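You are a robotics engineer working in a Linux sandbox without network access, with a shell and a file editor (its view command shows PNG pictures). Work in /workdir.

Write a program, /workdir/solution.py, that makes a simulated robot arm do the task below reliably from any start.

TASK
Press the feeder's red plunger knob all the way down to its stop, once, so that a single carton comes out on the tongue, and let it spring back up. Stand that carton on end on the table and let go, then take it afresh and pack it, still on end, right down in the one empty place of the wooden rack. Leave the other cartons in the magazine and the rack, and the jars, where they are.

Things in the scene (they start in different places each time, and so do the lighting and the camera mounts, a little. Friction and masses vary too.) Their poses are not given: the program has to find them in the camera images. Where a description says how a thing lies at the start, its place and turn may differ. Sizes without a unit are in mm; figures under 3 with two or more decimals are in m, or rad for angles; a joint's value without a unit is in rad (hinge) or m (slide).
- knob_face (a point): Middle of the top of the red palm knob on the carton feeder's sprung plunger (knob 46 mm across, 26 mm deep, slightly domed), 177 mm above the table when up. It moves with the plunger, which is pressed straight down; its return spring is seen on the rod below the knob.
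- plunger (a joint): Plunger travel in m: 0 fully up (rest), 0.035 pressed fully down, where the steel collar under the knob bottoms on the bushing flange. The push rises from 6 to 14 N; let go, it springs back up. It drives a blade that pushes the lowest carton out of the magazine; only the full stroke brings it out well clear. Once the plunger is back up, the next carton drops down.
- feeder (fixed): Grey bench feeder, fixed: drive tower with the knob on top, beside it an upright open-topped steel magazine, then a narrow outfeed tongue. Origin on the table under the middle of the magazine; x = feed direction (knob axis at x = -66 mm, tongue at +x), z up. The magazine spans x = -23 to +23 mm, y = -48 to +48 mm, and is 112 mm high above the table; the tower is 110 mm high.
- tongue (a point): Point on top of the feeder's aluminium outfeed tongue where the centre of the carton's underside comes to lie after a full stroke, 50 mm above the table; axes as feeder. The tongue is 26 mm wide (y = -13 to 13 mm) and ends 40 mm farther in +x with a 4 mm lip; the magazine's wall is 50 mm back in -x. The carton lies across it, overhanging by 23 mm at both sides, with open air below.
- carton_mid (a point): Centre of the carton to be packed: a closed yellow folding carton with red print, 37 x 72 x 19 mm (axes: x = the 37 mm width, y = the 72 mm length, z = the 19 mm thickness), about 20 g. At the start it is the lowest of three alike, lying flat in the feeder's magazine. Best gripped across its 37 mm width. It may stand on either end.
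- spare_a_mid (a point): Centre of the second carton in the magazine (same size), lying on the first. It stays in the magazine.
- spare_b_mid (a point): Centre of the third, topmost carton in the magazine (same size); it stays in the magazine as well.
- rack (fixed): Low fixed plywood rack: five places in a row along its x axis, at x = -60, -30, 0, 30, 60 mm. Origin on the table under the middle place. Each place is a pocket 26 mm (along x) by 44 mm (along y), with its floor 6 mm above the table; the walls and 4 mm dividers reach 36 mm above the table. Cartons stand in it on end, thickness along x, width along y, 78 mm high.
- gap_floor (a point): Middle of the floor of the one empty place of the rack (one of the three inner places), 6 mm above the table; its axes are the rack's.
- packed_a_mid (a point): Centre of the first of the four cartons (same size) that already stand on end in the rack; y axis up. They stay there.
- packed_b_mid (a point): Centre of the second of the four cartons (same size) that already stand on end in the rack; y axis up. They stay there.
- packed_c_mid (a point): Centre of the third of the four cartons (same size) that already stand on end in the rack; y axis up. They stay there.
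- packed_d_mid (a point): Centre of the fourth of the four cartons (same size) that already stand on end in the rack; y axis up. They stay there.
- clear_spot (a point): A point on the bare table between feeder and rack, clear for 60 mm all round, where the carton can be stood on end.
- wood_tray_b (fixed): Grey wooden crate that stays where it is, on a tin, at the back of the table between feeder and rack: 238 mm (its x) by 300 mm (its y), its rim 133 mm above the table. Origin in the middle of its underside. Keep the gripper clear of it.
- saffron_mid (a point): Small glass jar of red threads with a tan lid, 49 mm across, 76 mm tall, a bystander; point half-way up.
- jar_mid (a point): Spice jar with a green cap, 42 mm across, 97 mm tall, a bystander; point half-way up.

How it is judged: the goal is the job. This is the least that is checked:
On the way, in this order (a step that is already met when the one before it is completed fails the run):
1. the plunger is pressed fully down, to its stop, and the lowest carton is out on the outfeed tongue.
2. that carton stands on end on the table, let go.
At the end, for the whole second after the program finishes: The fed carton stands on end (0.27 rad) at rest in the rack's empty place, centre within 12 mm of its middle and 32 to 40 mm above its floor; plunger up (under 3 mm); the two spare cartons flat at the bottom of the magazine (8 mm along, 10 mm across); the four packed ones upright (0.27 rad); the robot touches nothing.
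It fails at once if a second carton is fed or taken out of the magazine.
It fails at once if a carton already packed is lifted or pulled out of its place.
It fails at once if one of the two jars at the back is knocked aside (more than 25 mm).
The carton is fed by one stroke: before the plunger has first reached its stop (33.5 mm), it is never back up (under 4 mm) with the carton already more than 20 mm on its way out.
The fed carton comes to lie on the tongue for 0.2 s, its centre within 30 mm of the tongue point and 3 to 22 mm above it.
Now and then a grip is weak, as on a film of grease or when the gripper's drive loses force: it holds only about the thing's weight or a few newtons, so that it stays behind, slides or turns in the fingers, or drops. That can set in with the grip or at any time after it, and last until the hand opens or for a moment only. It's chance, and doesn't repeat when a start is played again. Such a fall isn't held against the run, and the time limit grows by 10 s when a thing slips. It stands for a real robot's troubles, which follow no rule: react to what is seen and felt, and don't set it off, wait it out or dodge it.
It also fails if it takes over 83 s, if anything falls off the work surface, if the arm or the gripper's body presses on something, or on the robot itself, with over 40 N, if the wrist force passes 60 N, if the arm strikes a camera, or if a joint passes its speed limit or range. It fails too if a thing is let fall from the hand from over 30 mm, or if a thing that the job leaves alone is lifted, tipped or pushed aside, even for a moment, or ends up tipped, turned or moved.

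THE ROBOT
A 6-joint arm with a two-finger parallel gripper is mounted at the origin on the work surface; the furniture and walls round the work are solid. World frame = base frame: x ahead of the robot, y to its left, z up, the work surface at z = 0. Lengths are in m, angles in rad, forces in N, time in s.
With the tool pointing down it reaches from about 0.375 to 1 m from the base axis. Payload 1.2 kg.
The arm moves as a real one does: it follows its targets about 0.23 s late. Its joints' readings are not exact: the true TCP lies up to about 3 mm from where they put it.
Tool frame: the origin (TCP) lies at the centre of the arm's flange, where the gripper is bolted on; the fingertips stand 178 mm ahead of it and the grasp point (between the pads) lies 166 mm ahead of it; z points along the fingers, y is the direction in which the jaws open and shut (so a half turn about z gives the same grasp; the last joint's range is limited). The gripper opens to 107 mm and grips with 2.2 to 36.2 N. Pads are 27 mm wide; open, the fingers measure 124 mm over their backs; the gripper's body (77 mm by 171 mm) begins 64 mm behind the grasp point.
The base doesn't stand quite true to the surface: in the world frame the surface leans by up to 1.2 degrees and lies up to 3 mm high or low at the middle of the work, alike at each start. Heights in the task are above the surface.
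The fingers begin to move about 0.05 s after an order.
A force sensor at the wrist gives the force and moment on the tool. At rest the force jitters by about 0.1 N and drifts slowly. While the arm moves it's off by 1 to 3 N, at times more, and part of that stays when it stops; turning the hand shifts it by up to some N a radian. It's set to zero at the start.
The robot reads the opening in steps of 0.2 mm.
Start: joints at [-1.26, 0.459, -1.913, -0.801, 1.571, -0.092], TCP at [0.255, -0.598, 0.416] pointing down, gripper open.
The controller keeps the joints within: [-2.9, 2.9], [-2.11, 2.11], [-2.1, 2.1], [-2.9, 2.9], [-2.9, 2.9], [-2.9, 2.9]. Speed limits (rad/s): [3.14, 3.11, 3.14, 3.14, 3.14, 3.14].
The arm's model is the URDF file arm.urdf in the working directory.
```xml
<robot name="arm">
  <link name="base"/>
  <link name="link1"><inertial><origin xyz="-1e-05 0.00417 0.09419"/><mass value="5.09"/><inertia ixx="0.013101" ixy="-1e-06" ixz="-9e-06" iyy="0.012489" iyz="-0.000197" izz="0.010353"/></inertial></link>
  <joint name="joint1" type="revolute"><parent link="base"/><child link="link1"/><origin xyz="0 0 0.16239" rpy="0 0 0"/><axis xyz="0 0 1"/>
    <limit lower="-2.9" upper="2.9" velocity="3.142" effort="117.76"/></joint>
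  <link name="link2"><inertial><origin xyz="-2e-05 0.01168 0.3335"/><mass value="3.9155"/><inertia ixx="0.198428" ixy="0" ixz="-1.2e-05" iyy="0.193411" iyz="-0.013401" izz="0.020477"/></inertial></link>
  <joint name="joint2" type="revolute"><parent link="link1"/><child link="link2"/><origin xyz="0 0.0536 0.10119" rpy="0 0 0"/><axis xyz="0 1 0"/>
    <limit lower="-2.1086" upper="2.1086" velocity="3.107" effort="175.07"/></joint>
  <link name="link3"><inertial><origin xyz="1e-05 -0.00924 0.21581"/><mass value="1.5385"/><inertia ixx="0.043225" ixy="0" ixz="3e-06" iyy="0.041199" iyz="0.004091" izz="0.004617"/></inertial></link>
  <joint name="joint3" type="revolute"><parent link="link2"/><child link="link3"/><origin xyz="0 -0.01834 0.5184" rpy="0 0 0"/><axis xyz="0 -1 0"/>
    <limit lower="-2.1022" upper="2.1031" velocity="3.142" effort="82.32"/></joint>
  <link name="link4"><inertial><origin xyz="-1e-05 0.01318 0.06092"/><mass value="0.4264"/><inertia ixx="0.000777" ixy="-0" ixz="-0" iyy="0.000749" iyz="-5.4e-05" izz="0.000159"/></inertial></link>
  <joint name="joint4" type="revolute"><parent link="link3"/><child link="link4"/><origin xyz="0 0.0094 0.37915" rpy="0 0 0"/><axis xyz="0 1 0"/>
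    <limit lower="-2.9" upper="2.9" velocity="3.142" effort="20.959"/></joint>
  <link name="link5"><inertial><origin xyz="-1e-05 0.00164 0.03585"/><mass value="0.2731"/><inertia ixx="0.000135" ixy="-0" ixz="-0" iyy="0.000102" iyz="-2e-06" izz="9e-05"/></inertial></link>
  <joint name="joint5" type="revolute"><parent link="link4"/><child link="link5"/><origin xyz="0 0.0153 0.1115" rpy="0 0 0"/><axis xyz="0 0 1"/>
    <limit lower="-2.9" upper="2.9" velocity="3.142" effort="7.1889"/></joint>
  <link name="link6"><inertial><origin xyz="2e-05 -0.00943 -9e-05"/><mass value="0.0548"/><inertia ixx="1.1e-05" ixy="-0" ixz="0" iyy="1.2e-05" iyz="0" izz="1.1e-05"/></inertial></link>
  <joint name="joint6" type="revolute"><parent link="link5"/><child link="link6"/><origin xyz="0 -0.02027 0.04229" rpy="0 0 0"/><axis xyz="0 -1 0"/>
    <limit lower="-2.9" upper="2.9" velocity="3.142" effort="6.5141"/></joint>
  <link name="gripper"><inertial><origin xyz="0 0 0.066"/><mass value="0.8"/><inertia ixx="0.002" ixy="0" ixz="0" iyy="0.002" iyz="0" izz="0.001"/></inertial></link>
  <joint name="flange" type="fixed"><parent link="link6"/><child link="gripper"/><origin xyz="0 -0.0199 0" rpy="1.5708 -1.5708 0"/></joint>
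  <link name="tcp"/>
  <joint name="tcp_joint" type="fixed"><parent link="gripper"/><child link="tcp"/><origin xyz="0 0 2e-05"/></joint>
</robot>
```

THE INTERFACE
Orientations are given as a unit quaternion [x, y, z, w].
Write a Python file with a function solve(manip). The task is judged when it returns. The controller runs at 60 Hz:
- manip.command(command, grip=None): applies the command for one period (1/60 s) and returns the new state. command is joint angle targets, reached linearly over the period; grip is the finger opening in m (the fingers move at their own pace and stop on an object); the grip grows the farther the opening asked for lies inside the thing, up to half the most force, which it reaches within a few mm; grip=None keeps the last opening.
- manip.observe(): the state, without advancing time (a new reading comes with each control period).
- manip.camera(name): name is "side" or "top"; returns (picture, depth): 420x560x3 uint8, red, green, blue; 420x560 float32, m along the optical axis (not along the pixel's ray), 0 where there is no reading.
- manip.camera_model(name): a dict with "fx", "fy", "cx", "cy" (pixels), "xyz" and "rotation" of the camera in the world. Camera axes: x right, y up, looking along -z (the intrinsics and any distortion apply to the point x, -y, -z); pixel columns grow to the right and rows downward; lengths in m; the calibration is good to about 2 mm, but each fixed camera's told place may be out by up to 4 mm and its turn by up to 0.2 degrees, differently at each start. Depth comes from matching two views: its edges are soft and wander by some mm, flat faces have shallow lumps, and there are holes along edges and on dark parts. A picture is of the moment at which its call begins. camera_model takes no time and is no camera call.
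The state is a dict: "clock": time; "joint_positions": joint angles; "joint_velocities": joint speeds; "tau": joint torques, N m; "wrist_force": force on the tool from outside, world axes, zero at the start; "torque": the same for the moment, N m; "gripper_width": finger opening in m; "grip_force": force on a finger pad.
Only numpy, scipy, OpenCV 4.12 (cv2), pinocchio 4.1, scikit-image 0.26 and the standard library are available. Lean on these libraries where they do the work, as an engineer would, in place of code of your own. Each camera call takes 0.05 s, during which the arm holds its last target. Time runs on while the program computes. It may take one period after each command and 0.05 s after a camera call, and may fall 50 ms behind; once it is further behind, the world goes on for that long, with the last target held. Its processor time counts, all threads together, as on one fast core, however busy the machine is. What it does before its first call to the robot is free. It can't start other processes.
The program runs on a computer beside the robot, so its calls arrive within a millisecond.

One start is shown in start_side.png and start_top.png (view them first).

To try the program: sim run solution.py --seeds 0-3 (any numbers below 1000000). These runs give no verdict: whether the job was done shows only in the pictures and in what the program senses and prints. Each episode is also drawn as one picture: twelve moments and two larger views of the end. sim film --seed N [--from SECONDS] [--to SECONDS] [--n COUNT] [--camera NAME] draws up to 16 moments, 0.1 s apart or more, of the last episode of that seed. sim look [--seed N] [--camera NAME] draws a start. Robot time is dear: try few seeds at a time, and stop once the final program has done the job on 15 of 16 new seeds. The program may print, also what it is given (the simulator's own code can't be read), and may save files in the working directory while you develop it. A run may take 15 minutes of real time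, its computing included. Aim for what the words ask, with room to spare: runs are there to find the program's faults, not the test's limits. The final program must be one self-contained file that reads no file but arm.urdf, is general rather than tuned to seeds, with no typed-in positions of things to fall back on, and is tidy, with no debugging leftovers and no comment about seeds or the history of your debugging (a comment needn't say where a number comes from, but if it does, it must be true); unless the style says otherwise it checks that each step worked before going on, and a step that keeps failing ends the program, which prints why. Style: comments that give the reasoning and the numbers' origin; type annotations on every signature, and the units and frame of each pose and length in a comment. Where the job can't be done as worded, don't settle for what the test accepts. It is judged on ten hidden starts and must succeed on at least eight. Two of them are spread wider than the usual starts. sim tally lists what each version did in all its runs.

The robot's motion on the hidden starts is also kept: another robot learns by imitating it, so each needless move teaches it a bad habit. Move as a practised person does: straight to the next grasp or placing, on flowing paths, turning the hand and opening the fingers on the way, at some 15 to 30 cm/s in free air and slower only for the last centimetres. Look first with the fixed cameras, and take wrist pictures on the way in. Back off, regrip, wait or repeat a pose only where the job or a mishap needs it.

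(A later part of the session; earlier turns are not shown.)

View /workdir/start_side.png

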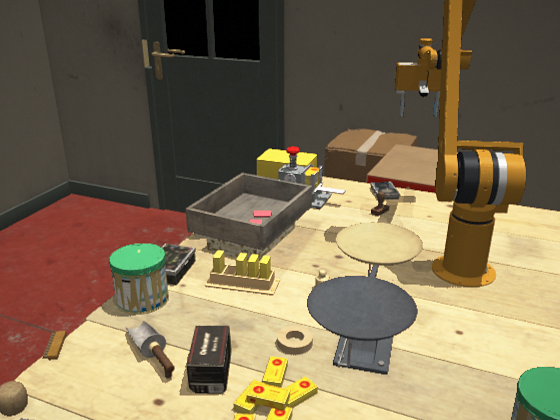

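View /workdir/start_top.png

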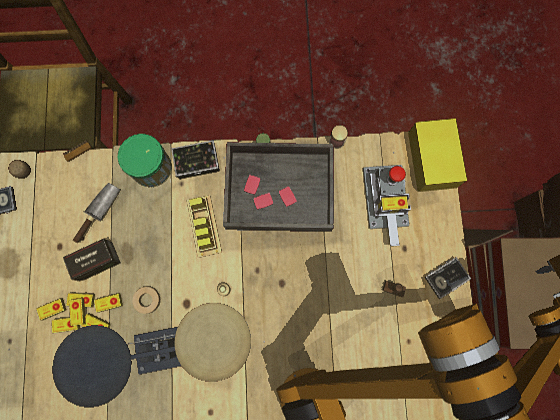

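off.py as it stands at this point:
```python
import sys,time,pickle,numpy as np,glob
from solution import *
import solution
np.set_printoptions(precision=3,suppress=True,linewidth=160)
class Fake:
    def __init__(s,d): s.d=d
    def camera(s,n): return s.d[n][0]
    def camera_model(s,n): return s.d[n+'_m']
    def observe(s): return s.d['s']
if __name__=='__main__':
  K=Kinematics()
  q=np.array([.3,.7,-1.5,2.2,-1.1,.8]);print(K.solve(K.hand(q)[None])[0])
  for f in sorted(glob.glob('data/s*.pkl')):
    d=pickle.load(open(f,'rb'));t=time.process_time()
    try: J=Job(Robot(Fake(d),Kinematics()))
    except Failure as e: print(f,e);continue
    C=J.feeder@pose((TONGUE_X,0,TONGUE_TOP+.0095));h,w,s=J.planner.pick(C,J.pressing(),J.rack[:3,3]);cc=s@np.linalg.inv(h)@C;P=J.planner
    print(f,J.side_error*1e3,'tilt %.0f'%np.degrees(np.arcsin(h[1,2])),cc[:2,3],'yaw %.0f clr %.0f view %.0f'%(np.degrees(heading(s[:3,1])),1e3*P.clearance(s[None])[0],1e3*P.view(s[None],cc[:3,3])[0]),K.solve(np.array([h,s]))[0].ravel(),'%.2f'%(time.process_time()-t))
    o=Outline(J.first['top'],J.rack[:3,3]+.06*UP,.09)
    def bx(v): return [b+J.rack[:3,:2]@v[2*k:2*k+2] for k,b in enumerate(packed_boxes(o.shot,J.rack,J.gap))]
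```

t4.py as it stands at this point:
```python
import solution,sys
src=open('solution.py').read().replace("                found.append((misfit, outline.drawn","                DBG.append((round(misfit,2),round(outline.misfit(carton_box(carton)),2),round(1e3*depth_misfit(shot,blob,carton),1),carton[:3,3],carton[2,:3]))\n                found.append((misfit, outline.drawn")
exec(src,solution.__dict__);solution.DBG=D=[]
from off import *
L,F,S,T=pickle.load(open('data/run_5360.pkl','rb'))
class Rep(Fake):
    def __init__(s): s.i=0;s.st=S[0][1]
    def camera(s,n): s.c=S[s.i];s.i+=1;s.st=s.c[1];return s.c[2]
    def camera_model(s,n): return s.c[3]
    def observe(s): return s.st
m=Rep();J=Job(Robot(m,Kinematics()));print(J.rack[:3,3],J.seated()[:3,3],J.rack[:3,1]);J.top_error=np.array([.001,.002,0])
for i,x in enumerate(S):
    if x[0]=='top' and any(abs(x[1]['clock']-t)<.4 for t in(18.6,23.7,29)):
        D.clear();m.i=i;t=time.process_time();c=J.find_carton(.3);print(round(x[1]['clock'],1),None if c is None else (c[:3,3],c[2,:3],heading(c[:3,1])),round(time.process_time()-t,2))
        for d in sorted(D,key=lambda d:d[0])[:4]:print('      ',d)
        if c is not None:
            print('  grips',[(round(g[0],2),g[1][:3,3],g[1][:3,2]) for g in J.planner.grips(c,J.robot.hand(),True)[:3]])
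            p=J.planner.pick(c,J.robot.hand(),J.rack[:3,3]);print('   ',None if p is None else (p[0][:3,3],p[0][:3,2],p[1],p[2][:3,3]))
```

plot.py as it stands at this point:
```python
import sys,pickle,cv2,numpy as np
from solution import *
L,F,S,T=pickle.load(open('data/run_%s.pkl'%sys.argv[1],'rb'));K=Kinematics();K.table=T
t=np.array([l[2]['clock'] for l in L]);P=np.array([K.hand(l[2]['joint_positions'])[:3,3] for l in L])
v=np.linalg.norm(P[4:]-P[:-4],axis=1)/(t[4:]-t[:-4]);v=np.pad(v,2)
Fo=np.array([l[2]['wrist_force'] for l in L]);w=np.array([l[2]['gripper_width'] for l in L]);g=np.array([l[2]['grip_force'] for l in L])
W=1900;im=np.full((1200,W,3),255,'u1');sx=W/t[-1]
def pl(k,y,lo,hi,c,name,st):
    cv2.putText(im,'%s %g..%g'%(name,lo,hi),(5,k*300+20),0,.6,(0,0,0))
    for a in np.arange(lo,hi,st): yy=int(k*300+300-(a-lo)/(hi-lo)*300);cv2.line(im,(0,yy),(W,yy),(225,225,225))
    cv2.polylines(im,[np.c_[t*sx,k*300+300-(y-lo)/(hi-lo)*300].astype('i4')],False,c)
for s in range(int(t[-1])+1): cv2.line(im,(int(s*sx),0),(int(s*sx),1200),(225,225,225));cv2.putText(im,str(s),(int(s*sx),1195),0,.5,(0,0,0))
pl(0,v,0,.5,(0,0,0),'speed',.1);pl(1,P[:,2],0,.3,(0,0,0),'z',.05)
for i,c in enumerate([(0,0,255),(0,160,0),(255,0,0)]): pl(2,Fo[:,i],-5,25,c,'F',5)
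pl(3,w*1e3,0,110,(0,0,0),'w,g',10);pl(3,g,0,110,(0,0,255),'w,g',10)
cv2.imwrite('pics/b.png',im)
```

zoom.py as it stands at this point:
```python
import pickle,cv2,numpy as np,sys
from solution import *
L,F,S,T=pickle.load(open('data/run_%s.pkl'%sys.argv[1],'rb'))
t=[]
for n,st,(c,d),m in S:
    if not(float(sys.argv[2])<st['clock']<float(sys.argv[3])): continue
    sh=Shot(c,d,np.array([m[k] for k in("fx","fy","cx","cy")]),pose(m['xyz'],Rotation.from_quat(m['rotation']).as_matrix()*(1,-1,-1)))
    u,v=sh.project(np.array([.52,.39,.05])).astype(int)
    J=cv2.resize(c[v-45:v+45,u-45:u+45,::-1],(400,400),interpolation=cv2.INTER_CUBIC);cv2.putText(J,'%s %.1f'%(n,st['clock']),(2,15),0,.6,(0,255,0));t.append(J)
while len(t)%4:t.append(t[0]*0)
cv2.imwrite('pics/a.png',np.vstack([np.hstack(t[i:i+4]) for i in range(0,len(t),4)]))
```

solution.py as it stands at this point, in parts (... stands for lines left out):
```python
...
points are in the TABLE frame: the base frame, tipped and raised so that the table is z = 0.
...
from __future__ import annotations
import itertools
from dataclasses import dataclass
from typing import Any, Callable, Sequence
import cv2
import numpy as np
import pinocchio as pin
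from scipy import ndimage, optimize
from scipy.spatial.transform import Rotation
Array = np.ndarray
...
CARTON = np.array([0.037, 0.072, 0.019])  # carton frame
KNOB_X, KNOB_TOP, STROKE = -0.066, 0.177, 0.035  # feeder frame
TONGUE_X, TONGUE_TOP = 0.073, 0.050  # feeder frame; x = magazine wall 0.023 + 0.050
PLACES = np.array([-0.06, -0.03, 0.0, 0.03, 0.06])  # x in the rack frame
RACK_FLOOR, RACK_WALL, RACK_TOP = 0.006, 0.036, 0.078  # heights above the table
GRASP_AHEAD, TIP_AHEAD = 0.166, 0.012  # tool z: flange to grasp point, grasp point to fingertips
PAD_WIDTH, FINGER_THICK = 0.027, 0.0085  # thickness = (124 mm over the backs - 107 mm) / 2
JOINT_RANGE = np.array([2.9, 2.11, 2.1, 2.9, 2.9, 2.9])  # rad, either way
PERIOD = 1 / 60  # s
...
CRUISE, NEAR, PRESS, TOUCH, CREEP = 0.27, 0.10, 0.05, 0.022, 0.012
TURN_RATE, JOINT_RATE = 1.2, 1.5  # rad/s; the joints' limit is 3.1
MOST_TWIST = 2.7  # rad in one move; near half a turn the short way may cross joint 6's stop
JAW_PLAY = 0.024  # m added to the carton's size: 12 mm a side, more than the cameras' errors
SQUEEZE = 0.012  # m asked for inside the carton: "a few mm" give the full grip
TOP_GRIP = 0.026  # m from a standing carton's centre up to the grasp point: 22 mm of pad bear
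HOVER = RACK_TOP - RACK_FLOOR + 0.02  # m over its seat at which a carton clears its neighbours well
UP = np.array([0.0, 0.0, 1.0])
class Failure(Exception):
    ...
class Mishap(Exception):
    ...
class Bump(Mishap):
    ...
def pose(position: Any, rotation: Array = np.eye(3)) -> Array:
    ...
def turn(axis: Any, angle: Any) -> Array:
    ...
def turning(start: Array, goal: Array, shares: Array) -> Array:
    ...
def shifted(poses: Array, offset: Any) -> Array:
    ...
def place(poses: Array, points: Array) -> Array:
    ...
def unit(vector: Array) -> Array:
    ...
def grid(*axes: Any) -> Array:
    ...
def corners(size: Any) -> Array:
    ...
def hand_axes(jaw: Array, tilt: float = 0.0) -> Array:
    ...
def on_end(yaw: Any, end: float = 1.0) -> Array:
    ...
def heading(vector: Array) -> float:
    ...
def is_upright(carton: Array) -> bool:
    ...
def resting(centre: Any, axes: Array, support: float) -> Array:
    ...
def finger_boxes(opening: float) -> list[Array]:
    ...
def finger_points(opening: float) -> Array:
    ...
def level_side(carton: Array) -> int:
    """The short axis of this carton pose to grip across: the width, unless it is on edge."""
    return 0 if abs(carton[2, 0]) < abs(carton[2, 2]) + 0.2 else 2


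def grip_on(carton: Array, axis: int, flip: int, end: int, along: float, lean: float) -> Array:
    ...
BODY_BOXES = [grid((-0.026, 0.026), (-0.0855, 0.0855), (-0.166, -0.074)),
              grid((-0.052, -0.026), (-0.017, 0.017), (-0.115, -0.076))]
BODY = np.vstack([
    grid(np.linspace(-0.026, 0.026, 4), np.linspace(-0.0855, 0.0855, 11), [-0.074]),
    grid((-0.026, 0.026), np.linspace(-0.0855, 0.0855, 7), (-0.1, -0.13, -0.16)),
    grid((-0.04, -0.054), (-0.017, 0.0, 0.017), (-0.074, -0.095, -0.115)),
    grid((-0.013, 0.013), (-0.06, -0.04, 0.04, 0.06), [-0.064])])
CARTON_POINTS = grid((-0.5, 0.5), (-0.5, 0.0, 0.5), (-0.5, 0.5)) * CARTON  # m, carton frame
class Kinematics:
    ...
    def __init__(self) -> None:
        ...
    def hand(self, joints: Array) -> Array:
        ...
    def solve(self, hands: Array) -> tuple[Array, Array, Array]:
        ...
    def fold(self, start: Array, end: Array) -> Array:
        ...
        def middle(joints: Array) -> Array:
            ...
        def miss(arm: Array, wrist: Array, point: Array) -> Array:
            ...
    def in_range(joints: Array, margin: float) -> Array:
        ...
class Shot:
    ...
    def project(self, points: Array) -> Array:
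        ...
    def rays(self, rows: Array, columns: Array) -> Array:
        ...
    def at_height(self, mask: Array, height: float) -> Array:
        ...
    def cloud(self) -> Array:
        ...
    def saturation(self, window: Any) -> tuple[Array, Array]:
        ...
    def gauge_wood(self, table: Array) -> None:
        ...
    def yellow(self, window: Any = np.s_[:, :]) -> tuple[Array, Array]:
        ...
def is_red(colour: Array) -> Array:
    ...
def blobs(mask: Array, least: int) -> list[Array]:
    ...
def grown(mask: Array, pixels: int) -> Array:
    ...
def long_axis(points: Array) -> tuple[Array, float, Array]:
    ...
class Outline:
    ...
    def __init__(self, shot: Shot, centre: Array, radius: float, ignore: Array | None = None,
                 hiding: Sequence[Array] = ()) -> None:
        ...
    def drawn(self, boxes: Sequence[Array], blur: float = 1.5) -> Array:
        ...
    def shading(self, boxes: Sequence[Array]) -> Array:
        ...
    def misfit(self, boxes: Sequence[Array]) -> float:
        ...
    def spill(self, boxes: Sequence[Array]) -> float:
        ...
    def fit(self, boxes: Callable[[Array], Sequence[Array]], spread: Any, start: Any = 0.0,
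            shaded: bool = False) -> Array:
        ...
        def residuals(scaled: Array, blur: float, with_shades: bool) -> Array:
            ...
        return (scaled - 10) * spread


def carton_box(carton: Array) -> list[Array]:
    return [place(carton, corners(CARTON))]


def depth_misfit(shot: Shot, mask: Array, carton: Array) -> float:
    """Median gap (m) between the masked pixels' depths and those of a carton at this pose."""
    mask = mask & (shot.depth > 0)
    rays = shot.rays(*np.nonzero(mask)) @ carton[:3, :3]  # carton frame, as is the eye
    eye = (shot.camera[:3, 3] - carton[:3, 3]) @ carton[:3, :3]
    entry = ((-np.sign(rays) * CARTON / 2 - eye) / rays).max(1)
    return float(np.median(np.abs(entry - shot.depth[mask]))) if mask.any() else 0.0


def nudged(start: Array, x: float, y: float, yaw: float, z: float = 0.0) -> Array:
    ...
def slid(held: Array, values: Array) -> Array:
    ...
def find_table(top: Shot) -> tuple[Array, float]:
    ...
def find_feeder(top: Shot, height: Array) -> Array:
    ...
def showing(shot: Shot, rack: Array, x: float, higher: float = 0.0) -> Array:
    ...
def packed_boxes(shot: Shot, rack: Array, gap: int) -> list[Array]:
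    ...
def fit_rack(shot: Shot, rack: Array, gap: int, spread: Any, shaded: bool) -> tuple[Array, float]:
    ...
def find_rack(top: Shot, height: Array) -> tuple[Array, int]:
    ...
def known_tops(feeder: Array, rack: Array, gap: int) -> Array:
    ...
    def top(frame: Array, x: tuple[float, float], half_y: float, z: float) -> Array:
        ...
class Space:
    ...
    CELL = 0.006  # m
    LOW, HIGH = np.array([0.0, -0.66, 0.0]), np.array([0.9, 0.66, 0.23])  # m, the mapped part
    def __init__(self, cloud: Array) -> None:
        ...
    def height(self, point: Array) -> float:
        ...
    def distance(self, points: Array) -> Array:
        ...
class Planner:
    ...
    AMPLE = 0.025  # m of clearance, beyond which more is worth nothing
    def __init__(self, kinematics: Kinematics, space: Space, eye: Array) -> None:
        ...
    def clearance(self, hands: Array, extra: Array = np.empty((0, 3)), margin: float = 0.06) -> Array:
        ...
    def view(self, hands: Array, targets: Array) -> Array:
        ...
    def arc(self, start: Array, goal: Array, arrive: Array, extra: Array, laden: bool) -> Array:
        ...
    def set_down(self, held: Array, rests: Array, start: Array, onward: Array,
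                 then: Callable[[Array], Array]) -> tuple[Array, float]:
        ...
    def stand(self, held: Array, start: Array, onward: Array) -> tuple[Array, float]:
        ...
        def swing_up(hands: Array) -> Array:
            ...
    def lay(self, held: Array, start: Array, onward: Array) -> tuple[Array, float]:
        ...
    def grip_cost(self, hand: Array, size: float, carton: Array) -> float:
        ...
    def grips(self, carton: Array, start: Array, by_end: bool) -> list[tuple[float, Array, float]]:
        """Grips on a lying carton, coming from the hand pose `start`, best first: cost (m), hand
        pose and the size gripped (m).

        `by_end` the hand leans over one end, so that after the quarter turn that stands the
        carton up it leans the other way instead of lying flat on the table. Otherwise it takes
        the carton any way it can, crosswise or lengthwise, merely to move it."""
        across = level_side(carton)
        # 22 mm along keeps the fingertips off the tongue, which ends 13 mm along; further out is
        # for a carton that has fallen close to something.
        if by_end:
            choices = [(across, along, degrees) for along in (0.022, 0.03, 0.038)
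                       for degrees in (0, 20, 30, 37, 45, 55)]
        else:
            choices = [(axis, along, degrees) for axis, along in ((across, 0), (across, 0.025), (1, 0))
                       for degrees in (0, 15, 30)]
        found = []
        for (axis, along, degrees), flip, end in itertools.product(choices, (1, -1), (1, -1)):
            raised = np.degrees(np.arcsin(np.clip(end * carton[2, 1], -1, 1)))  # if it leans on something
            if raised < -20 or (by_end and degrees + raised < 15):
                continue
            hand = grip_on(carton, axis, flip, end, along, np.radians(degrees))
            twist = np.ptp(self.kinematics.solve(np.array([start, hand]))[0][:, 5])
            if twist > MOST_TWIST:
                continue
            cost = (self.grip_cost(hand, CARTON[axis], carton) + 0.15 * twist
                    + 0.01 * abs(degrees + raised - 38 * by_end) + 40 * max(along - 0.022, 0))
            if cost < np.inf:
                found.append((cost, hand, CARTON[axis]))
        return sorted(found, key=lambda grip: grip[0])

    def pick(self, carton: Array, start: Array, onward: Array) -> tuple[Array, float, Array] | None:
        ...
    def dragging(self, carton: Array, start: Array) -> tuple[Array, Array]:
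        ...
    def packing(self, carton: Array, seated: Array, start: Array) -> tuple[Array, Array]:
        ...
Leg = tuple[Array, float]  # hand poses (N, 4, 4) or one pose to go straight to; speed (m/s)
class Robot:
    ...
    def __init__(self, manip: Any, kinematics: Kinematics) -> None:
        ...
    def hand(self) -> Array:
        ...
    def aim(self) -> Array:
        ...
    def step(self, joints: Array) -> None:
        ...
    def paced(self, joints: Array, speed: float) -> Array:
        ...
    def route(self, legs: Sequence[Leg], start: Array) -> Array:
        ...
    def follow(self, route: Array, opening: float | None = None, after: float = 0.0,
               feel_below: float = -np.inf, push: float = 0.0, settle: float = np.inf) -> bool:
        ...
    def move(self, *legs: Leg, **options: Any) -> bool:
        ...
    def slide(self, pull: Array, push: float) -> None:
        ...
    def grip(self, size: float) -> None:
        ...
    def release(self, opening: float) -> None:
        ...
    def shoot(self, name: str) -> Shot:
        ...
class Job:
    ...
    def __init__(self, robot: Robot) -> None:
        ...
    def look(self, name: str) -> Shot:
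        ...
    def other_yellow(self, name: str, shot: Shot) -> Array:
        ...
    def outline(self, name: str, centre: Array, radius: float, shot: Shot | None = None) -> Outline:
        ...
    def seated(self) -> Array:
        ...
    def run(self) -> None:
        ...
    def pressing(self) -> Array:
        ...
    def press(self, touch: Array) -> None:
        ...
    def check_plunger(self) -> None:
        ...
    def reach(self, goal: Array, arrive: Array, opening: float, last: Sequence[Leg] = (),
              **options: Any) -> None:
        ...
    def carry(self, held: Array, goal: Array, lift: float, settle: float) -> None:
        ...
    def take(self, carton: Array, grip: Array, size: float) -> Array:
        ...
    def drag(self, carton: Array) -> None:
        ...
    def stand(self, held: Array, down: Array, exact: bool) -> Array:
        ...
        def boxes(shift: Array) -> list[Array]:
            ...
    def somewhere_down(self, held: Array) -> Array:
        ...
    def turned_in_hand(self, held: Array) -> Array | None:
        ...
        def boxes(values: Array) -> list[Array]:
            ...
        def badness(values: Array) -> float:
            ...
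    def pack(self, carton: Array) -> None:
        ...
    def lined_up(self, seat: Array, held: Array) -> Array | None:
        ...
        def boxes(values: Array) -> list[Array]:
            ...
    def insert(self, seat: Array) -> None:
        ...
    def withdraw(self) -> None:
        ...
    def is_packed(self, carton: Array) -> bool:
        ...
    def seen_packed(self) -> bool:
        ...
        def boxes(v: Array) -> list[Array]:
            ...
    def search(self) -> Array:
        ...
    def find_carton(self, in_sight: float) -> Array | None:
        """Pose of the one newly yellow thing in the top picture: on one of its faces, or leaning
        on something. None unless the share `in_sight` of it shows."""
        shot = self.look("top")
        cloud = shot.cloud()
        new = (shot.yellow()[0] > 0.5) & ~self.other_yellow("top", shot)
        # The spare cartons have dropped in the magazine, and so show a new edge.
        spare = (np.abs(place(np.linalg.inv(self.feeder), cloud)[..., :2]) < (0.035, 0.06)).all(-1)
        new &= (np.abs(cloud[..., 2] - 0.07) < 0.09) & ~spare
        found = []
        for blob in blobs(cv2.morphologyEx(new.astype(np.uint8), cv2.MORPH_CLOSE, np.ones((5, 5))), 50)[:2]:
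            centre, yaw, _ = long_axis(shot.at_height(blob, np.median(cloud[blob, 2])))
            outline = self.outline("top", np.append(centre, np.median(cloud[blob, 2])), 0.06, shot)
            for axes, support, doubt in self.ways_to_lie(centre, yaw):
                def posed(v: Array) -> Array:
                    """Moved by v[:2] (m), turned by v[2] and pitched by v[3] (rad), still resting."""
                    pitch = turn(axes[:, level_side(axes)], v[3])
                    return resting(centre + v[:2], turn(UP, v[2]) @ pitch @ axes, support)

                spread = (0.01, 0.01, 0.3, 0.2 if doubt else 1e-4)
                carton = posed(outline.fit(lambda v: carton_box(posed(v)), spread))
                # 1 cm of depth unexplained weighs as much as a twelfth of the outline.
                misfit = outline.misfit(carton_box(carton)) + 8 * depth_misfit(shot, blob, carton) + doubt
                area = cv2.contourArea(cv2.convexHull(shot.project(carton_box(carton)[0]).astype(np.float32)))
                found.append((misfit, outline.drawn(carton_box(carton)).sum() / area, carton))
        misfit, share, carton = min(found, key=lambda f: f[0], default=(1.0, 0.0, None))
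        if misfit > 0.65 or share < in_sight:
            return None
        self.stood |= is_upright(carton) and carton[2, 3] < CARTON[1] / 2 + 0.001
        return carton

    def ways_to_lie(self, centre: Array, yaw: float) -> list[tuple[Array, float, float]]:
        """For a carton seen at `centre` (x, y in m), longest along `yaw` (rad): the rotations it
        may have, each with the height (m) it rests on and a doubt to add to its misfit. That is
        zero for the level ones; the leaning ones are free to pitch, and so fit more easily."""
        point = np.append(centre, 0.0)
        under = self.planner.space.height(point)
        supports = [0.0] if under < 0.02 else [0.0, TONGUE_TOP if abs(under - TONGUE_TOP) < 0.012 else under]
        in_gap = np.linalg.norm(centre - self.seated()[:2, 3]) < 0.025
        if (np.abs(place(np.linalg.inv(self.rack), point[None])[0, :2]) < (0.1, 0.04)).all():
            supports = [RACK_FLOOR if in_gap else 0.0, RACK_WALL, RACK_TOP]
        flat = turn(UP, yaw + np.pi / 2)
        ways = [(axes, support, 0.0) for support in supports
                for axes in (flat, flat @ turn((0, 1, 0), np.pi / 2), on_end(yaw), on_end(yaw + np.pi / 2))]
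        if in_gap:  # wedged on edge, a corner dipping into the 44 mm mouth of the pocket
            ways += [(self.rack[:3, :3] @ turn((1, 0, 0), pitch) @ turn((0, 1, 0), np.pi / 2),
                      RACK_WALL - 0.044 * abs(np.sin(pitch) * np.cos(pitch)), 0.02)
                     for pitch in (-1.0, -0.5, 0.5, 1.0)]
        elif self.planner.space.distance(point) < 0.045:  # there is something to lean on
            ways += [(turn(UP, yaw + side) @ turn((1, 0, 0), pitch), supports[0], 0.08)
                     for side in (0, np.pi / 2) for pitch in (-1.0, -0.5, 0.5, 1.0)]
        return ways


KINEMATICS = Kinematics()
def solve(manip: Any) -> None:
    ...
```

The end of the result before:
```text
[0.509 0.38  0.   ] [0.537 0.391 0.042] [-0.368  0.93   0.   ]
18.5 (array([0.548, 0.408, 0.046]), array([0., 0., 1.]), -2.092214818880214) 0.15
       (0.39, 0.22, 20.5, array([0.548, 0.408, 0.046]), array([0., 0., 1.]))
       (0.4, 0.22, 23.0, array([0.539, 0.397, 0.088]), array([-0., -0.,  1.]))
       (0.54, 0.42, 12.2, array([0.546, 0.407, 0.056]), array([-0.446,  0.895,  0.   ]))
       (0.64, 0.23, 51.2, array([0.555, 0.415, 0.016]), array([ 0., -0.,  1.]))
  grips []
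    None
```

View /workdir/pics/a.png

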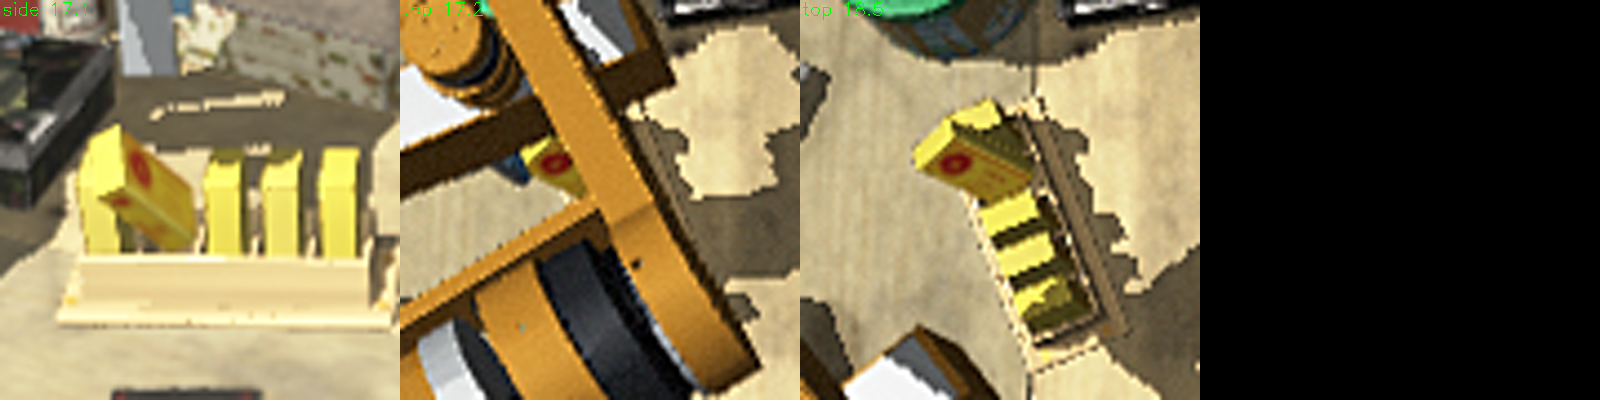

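```bash
cd /workdir && cp data/sol_before_wedge.py solution.py && python - <<'E'
s=open('solution.py').read()
def r(a,b):
    global s
    assert s.count(a)==1,a
    s=s.replace(a,b)
r("return 0 if abs(carton[2, 0]) < 0.7 else 2","return 0 if abs(carton[2, 0]) < abs(carton[2, 2]) + 0.2 else 2")
r("""ends 13 mm along; 30 mm is for a
        # carton that has fallen close to something.""","""ends 13 mm along; further out is
        # for a carton that has fallen close to something.""")
r("for along in (0.022, 0.03)\n","for along in (0.022, 0.03, 0.038)\n")
r('''def depth_misfit(shot: Shot, mask: Array, carton: Array) -> float:
    """Median gap (m) between the masked pixels' depths and those of a carton at this pose."""
''','''def depth_gaps(shot: Shot, mask: Array, carton: Array) -> Array:
    """Gaps (m) between the masked pixels' depths and those of a carton at this pose."""
''')
r('''    entry = ((-np.sign(rays) * CARTON / 2 - eye) / rays).max(1)
    return float(np.median(np.abs(entry - shot.depth[mask]))) if mask.any() else 0.0
''','''    return ((-np.sign(rays) * CARTON / 2 - eye) / rays).max(1) - shot.depth[mask]


def tumbled(top: Outline, side: Outline, blob: Array, centre: Array) -> Array:
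    """Pose of a carton that may lie any way at all near `centre` (m), from its outline in both
    pictures and the depths of its pixels `blob` in the top one."""
    def posed(values: Array, axes: Array) -> Array:
        """Moved by values[:3] (m) and turned by the rotation vector values[3:] (rad)."""
        return pose(centre + values[:3], Rotation.from_rotvec(values[3:]).as_matrix() @ axes)

    def residuals(values: Array, axes: Array) -> Array:
        """4 mm of depth weigh as much as a pixel of outline, up to where the depth is plain wrong."""
        carton = posed(values, axes)
        return np.concatenate([view.drawn(carton_box(carton), 2.5) - view.seen for view in (top, side)]
                              + [0.5 * np.tanh(depth_gaps(top.shot, blob, carton) / 0.008)])

    # Starts about 45 degrees apart; a box looks the same after a half turn.
    starts = Rotation.from_euler("yxz", grid((0, 45, 90, 135), (0, 40, 70), range(0, 360, 45)), True).as_matrix()
    starts = sorted(starts, key=lambda axes: np.linalg.norm(residuals(np.zeros(6), axes)))[:8]
    scale = np.repeat((0.01, 0.3), 3)  # m, rad
    fits = [optimize.least_squares(lambda v: residuals((v - 10) * scale, axes), np.full(6, 10.0),
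                                   diff_step=1e-3, ftol=1e-3, max_nfev=15) for axes in starts]
    best = np.argmin([fit.cost for fit in fits])
    return posed((fits[best].x - 10) * scale, starts[best])
''')
a=s.index("            centre, yaw, _ = long_axis(shot.at_height(blob, np.median(cloud[blob, 2])))")
b=s.index("        misfit, share, carton = min(found")
s=s[:a]+'''            height = np.median(cloud[blob, 2])
            centre, yaw, _ = long_axis(shot.at_height(blob, height))
            point = np.append(centre, height - 0.01)
            outline = self.outline("top", point, 0.06, shot)
            guesses = []  # poses, each with a handicap for the freedom it had to fit
            for axes, support, leaning in self.ways_to_lie(centre, yaw):
                def posed(v: Array) -> Array:
                    """Moved by v[:2] (m), turned by v[2] and pitched by v[3] (rad), still resting."""
                    return resting(centre + v[:2], turn(UP, v[2]) @ axes @ turn((1, 0, 0), v[3]), support)

                spread = (0.01, 0.01, 0.3, 0.2 if leaning else 1e-4)
                guesses.append((posed(outline.fit(lambda v: carton_box(posed(v)), spread)), 0.08 * leaning))
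            if self.at_rack(centre):  # it can lodge at any angle there, and both cameras see it
                guesses.append((tumbled(outline, self.outline("side", point, 0.06), blob, point), 0.03))
            for carton, handicap in guesses:
                box, gaps = carton_box(carton), np.abs(depth_gaps(shot, blob, carton))
                # 1 cm of depth unexplained weighs as much as a twelfth of the outline.
                misfit = outline.misfit(box) + 8 * (np.median(gaps) if len(gaps) else 0.0) + handicap
                area = cv2.contourArea(cv2.convexHull(shot.project(box[0]).astype(np.float32)))
                found.append((misfit, outline.drawn(box).sum() / area, carton))
'''+s[b:]
r("if (np.abs(place(np.linalg.inv(self.rack), point[None])[0, :2]) < (0.1, 0.04)).all():","if self.at_rack(centre):")
r('''    def ways_to_lie(''','''    def at_rack(self, centre: Array) -> bool:
        """Whether a carton seen at `centre` (x, y in m) may be resting on the rack."""
        return bool((np.abs((centre - self.rack[:2, 3]) @ self.rack[:2, :2]) < (0.1, 0.04)).all())

    def ways_to_lie(''')
open('solution.py','w').write(s)
E
cat > t4.py <<'E'
import solution,sys,cv2
src=open('solution.py').read().replace("                found.append((misfit, outline.drawn","                DBG.append((round(misfit,2),round(outline.misfit(box),2),round(1e3*np.median(gaps),1),carton[:3,3],carton[2,:3],handicap))\n                found.append((misfit, outline.drawn")
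exec(src,solution.__dict__);solution.DBG=D=[]
from off import *
L,F,S,T=pickle.load(open(sys.argv[1],'rb'))
class Rep(Fake):
    def __init__(s): s.i=0;s.st=S[0][1]
    def camera(s,n):
        if s.i>1 and n=='side': s.c=min((x for x in S if x[0]==n),key=lambda x:abs(x[1]['clock']-s.st['clock']));return s.c[2]
        s.c=S[s.i];s.i+=1;s.st=s.c[1];return s.c[2]
    def camera_model(s,n): return s.c[3]
    def observe(s): return s.st
m=Rep();J=Job(Robot(m,Kinematics()));J.top_error=np.array([.001,.002,0]);ims=[]
for i,x in enumerate(S):
    if x[0]=='top' and any(abs(x[1]['clock']-float(t))<.4 for t in sys.argv[2:]):
        D.clear();m.i=i;t=time.process_time();c=J.find_carton(.3);print(round(x[1]['clock'],1),None if c is None else (c[:3,3],c[2,:3],heading(c[:3,1])),round(time.process_time()-t,2))
        for d in sorted(D,key=lambda d:d[0])[:4]:print('      ',d)
        if c is not None:
            print('  grips',[(round(g[0],2),g[1][:3,3],g[1][:3,2]) for g in J.planner.grips(c,J.robot.hand(),True)[:3]])
            p=J.planner.pick(c,J.robot.hand(),J.rack[:3,3]);print('   ',None if p is None else (p[0][:3,3],p[0][:3,2],p[1],p[2][:3,3]))
            m.i=i
            for n in('top','side'):
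                sh=J.look(n);u,v=sh.project(c[:3,3]).astype(int);I=cv2.resize(sh.colour[v-40:v+40,u-40:u+40,::-1],(560,560),interpolation=cv2.INTER_CUBIC)
                P=((sh.project(carton_box(c)[0])-(u-40,v-40)+.5)*7).astype(int)
                for a in range(8):
                    for k in(1,2,4):
                        if not a&k: cv2.line(I,tuple(P[a]),tuple(P[a|k]),(255,0,255))
                ims.append(I)
cv2.imwrite('pics/a.png',np.hstack(ims))
E
python t4.py data/keep_58.pkl 18.5
```

View /workdir/pics/a.png

```text
18.5 (array([0.545, 0.403, 0.067]), array([0.396, 0.762, 0.512]), 1.1219126746231693) 1.4
       (np.float64(0.24), 0.17, np.float64(5.2), array([0.545, 0.403, 0.067]), array([0.396, 0.762, 0.512]), 0.03)
       (np.float64(0.39), 0.22, np.float64(20.5), array([0.548, 0.408, 0.046]), array([0., 0., 1.]), 0.0)
       (np.float64(0.4), 0.22, np.float64(23.0), array([0.539, 0.397, 0.088]), array([ 0., -0.,  1.]), 0.0)
       (np.float64(0.53), 0.22, np.float64(28.6), array([0.55 , 0.409, 0.04 ]), array([ 0.   , -0.766,  0.642]), 0.08)
  grips []
    (array([0.545, 0.403, 0.072]), array([ 0.22 , -0.329, -0.918]), np.float64(0.037), array([ 0.481, -0.388,  0.012]))
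```

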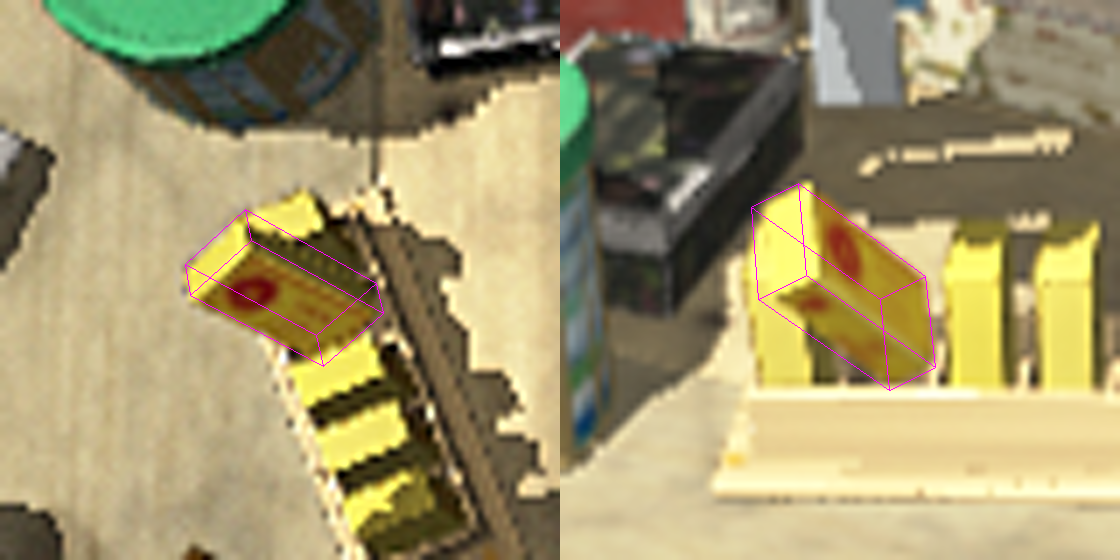

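```bash
cd /workdir && sed -i 's/for degrees in (0, 20, 30, 37, 45, 55)\]/for degrees in (-30, -15, 0, 20, 30, 37, 45, 55)]/' solution.py && python t4.py data/keep_58.pkl 18.5 | grep -v '^      '; sed -i "s/^sc=.*/sc={'0575':('drop',2,2.7),'5360':('drop',2,2.4),'2329':('drop',2,2.6)}.get(key,('none',))/" hook.py; export OMP_NUM_THREADS=1; sim run dev.py --seeds 1-2
```

```text
18.5 (array([0.545, 0.403, 0.067]), array([0.396, 0.762, 0.512]), 1.1219126746231693) 1.33
  grips [(np.float64(0.47), array([0.551, 0.416, 0.089]), array([ 0.428, -0.174, -0.887])), (np.float64(0.62), array([0.551, 0.416, 0.089]), array([ 0.606, -0.007, -0.795])), (np.float64(0.77), array([0.553, 0.42 , 0.095]), array([ 0.428, -0.174, -0.887]))]
    (array([0.551, 0.416, 0.089]), array([ 0.428, -0.174, -0.887]), np.float64(0.037), array([0.408, 0.447, 0.062]))
seed 1: ran (29.9 s, 2.4 s of it while the program computed)
  peaks (forces smoothed over 0.04 s; joint_speed as a share of its limit): {'wrist_N': 24.24, 'joint_speed': 0.39}
  printed:
    SCENARIO ('drop', 2, 2.7)
     6.6 guarded True [ 514.2 -188.3  154.9] over 14.9
     11.5 fit turned_in_hand [ 3.7  0.  -2.7 -0.2] mf 0.06 n 64 sp 3
     12.8 guarded True [ 334.9 -115.3   52.5] over 6.5
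     13.1 fit <genexpr> [-0.2  7.1] mf 0.05 n 68 sp 2
     13.1 fit <genexpr> [-3.6  6.2] mf 0.09 n 100 sp 4
     17.8 fit <genexpr> [-17.1  -1.2 -34.2  -0. ] mf 1.00 n 10 sp 10
    The side camera cannot see the carton; going by the top one and by feel.
    At 17.8 s the carton slipped out of the fingers.
     18.2 fit seen_packed [  1.3   0.5 -16.5] mf 0.21 n 55 sp 10
     18.2 found None
     20.3 found (array([0.5097, 0.4024, 0.0564]), array([-0.5,  0.9,  0.2]), 'yaw 57')
    The carton lies hemmed in; drawing it into the open.
     23.4 guarded False [509.6 402.4 102.9] over 0.9
     26.4 found None
     28.6 found (array([0.5074, 0.3931, 0.042 ]), array([ 0.,  1., -0.]), 'yaw 79')
    Done: the carton stands in the rack's empty place.
    key 0575
seed 2: stopped at 28.95 s: the force at the wrist passed 60 N (28.95 s, 0.8 s of it while the program computed)
  peaks (forces smoothed over 0.04 s; joint_speed as a share of its limit): {'wrist_N': 61.72, 'joint_speed': 0.42}
  printed:
    SCENARIO ('drop', 2, 2.4)
     6.5 guarded True [ 509.3 -246.4  154.7] over 14.7
     11.3 fit turned_in_hand [ 2.1 -0.  -1.4 -0.1] mf 0.09 n 44 sp 2
     12.4 guarded True [334.9 -55.4  58.1] over 12.1
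     12.7 fit <genexpr> [-0.  2.] mf 0.04 n 72 sp 2
     12.7 fit <genexpr> [1.3 1.9] mf 0.10 n 96 sp 5
    At 16.9 s the carton slipped out of the fingers.
     17.2 fit seen_packed [23.6  6.7 -7.5] mf 1.00 n 139 sp 120
     17.4 found (array([0.6229, 0.3374, 0.0095]), array([ 0., -0.,  1.]), 'yaw 173')
    The carton lies hemmed in; drawing it into the open.
     20.0 guarded True [619.9 312.6  28.8] over 5.8
     23.6 found None
     24.8 found (array([0.5491, 0.306 , 0.0095]), array([ 0., -0.,  1.]), 'yaw 172')
seed 1 drawn, picture: /workdir/pics/film_60_1.png
seed 2 drawn, picture: /workdir/pics/film_60_2.png
2 run
```

```bash
cd /workdir && cp data/run_5360.pkl data/keep_60b.pkl; cp data/run_0575.pkl data/keep_60a.pkl; python zoom.py 0575 17.5 31; cp pics/a.png pics/c.png; python plot.py 5360; sim film --seed 2 --from 25 --to 28.95 --n 12 --camera side
```

View /workdir/pics/film_60_2.png

View /workdir/pics/c.png

View /workdir/pics/b.png

```text
picture: /workdir/pics/part_5_2.png
```

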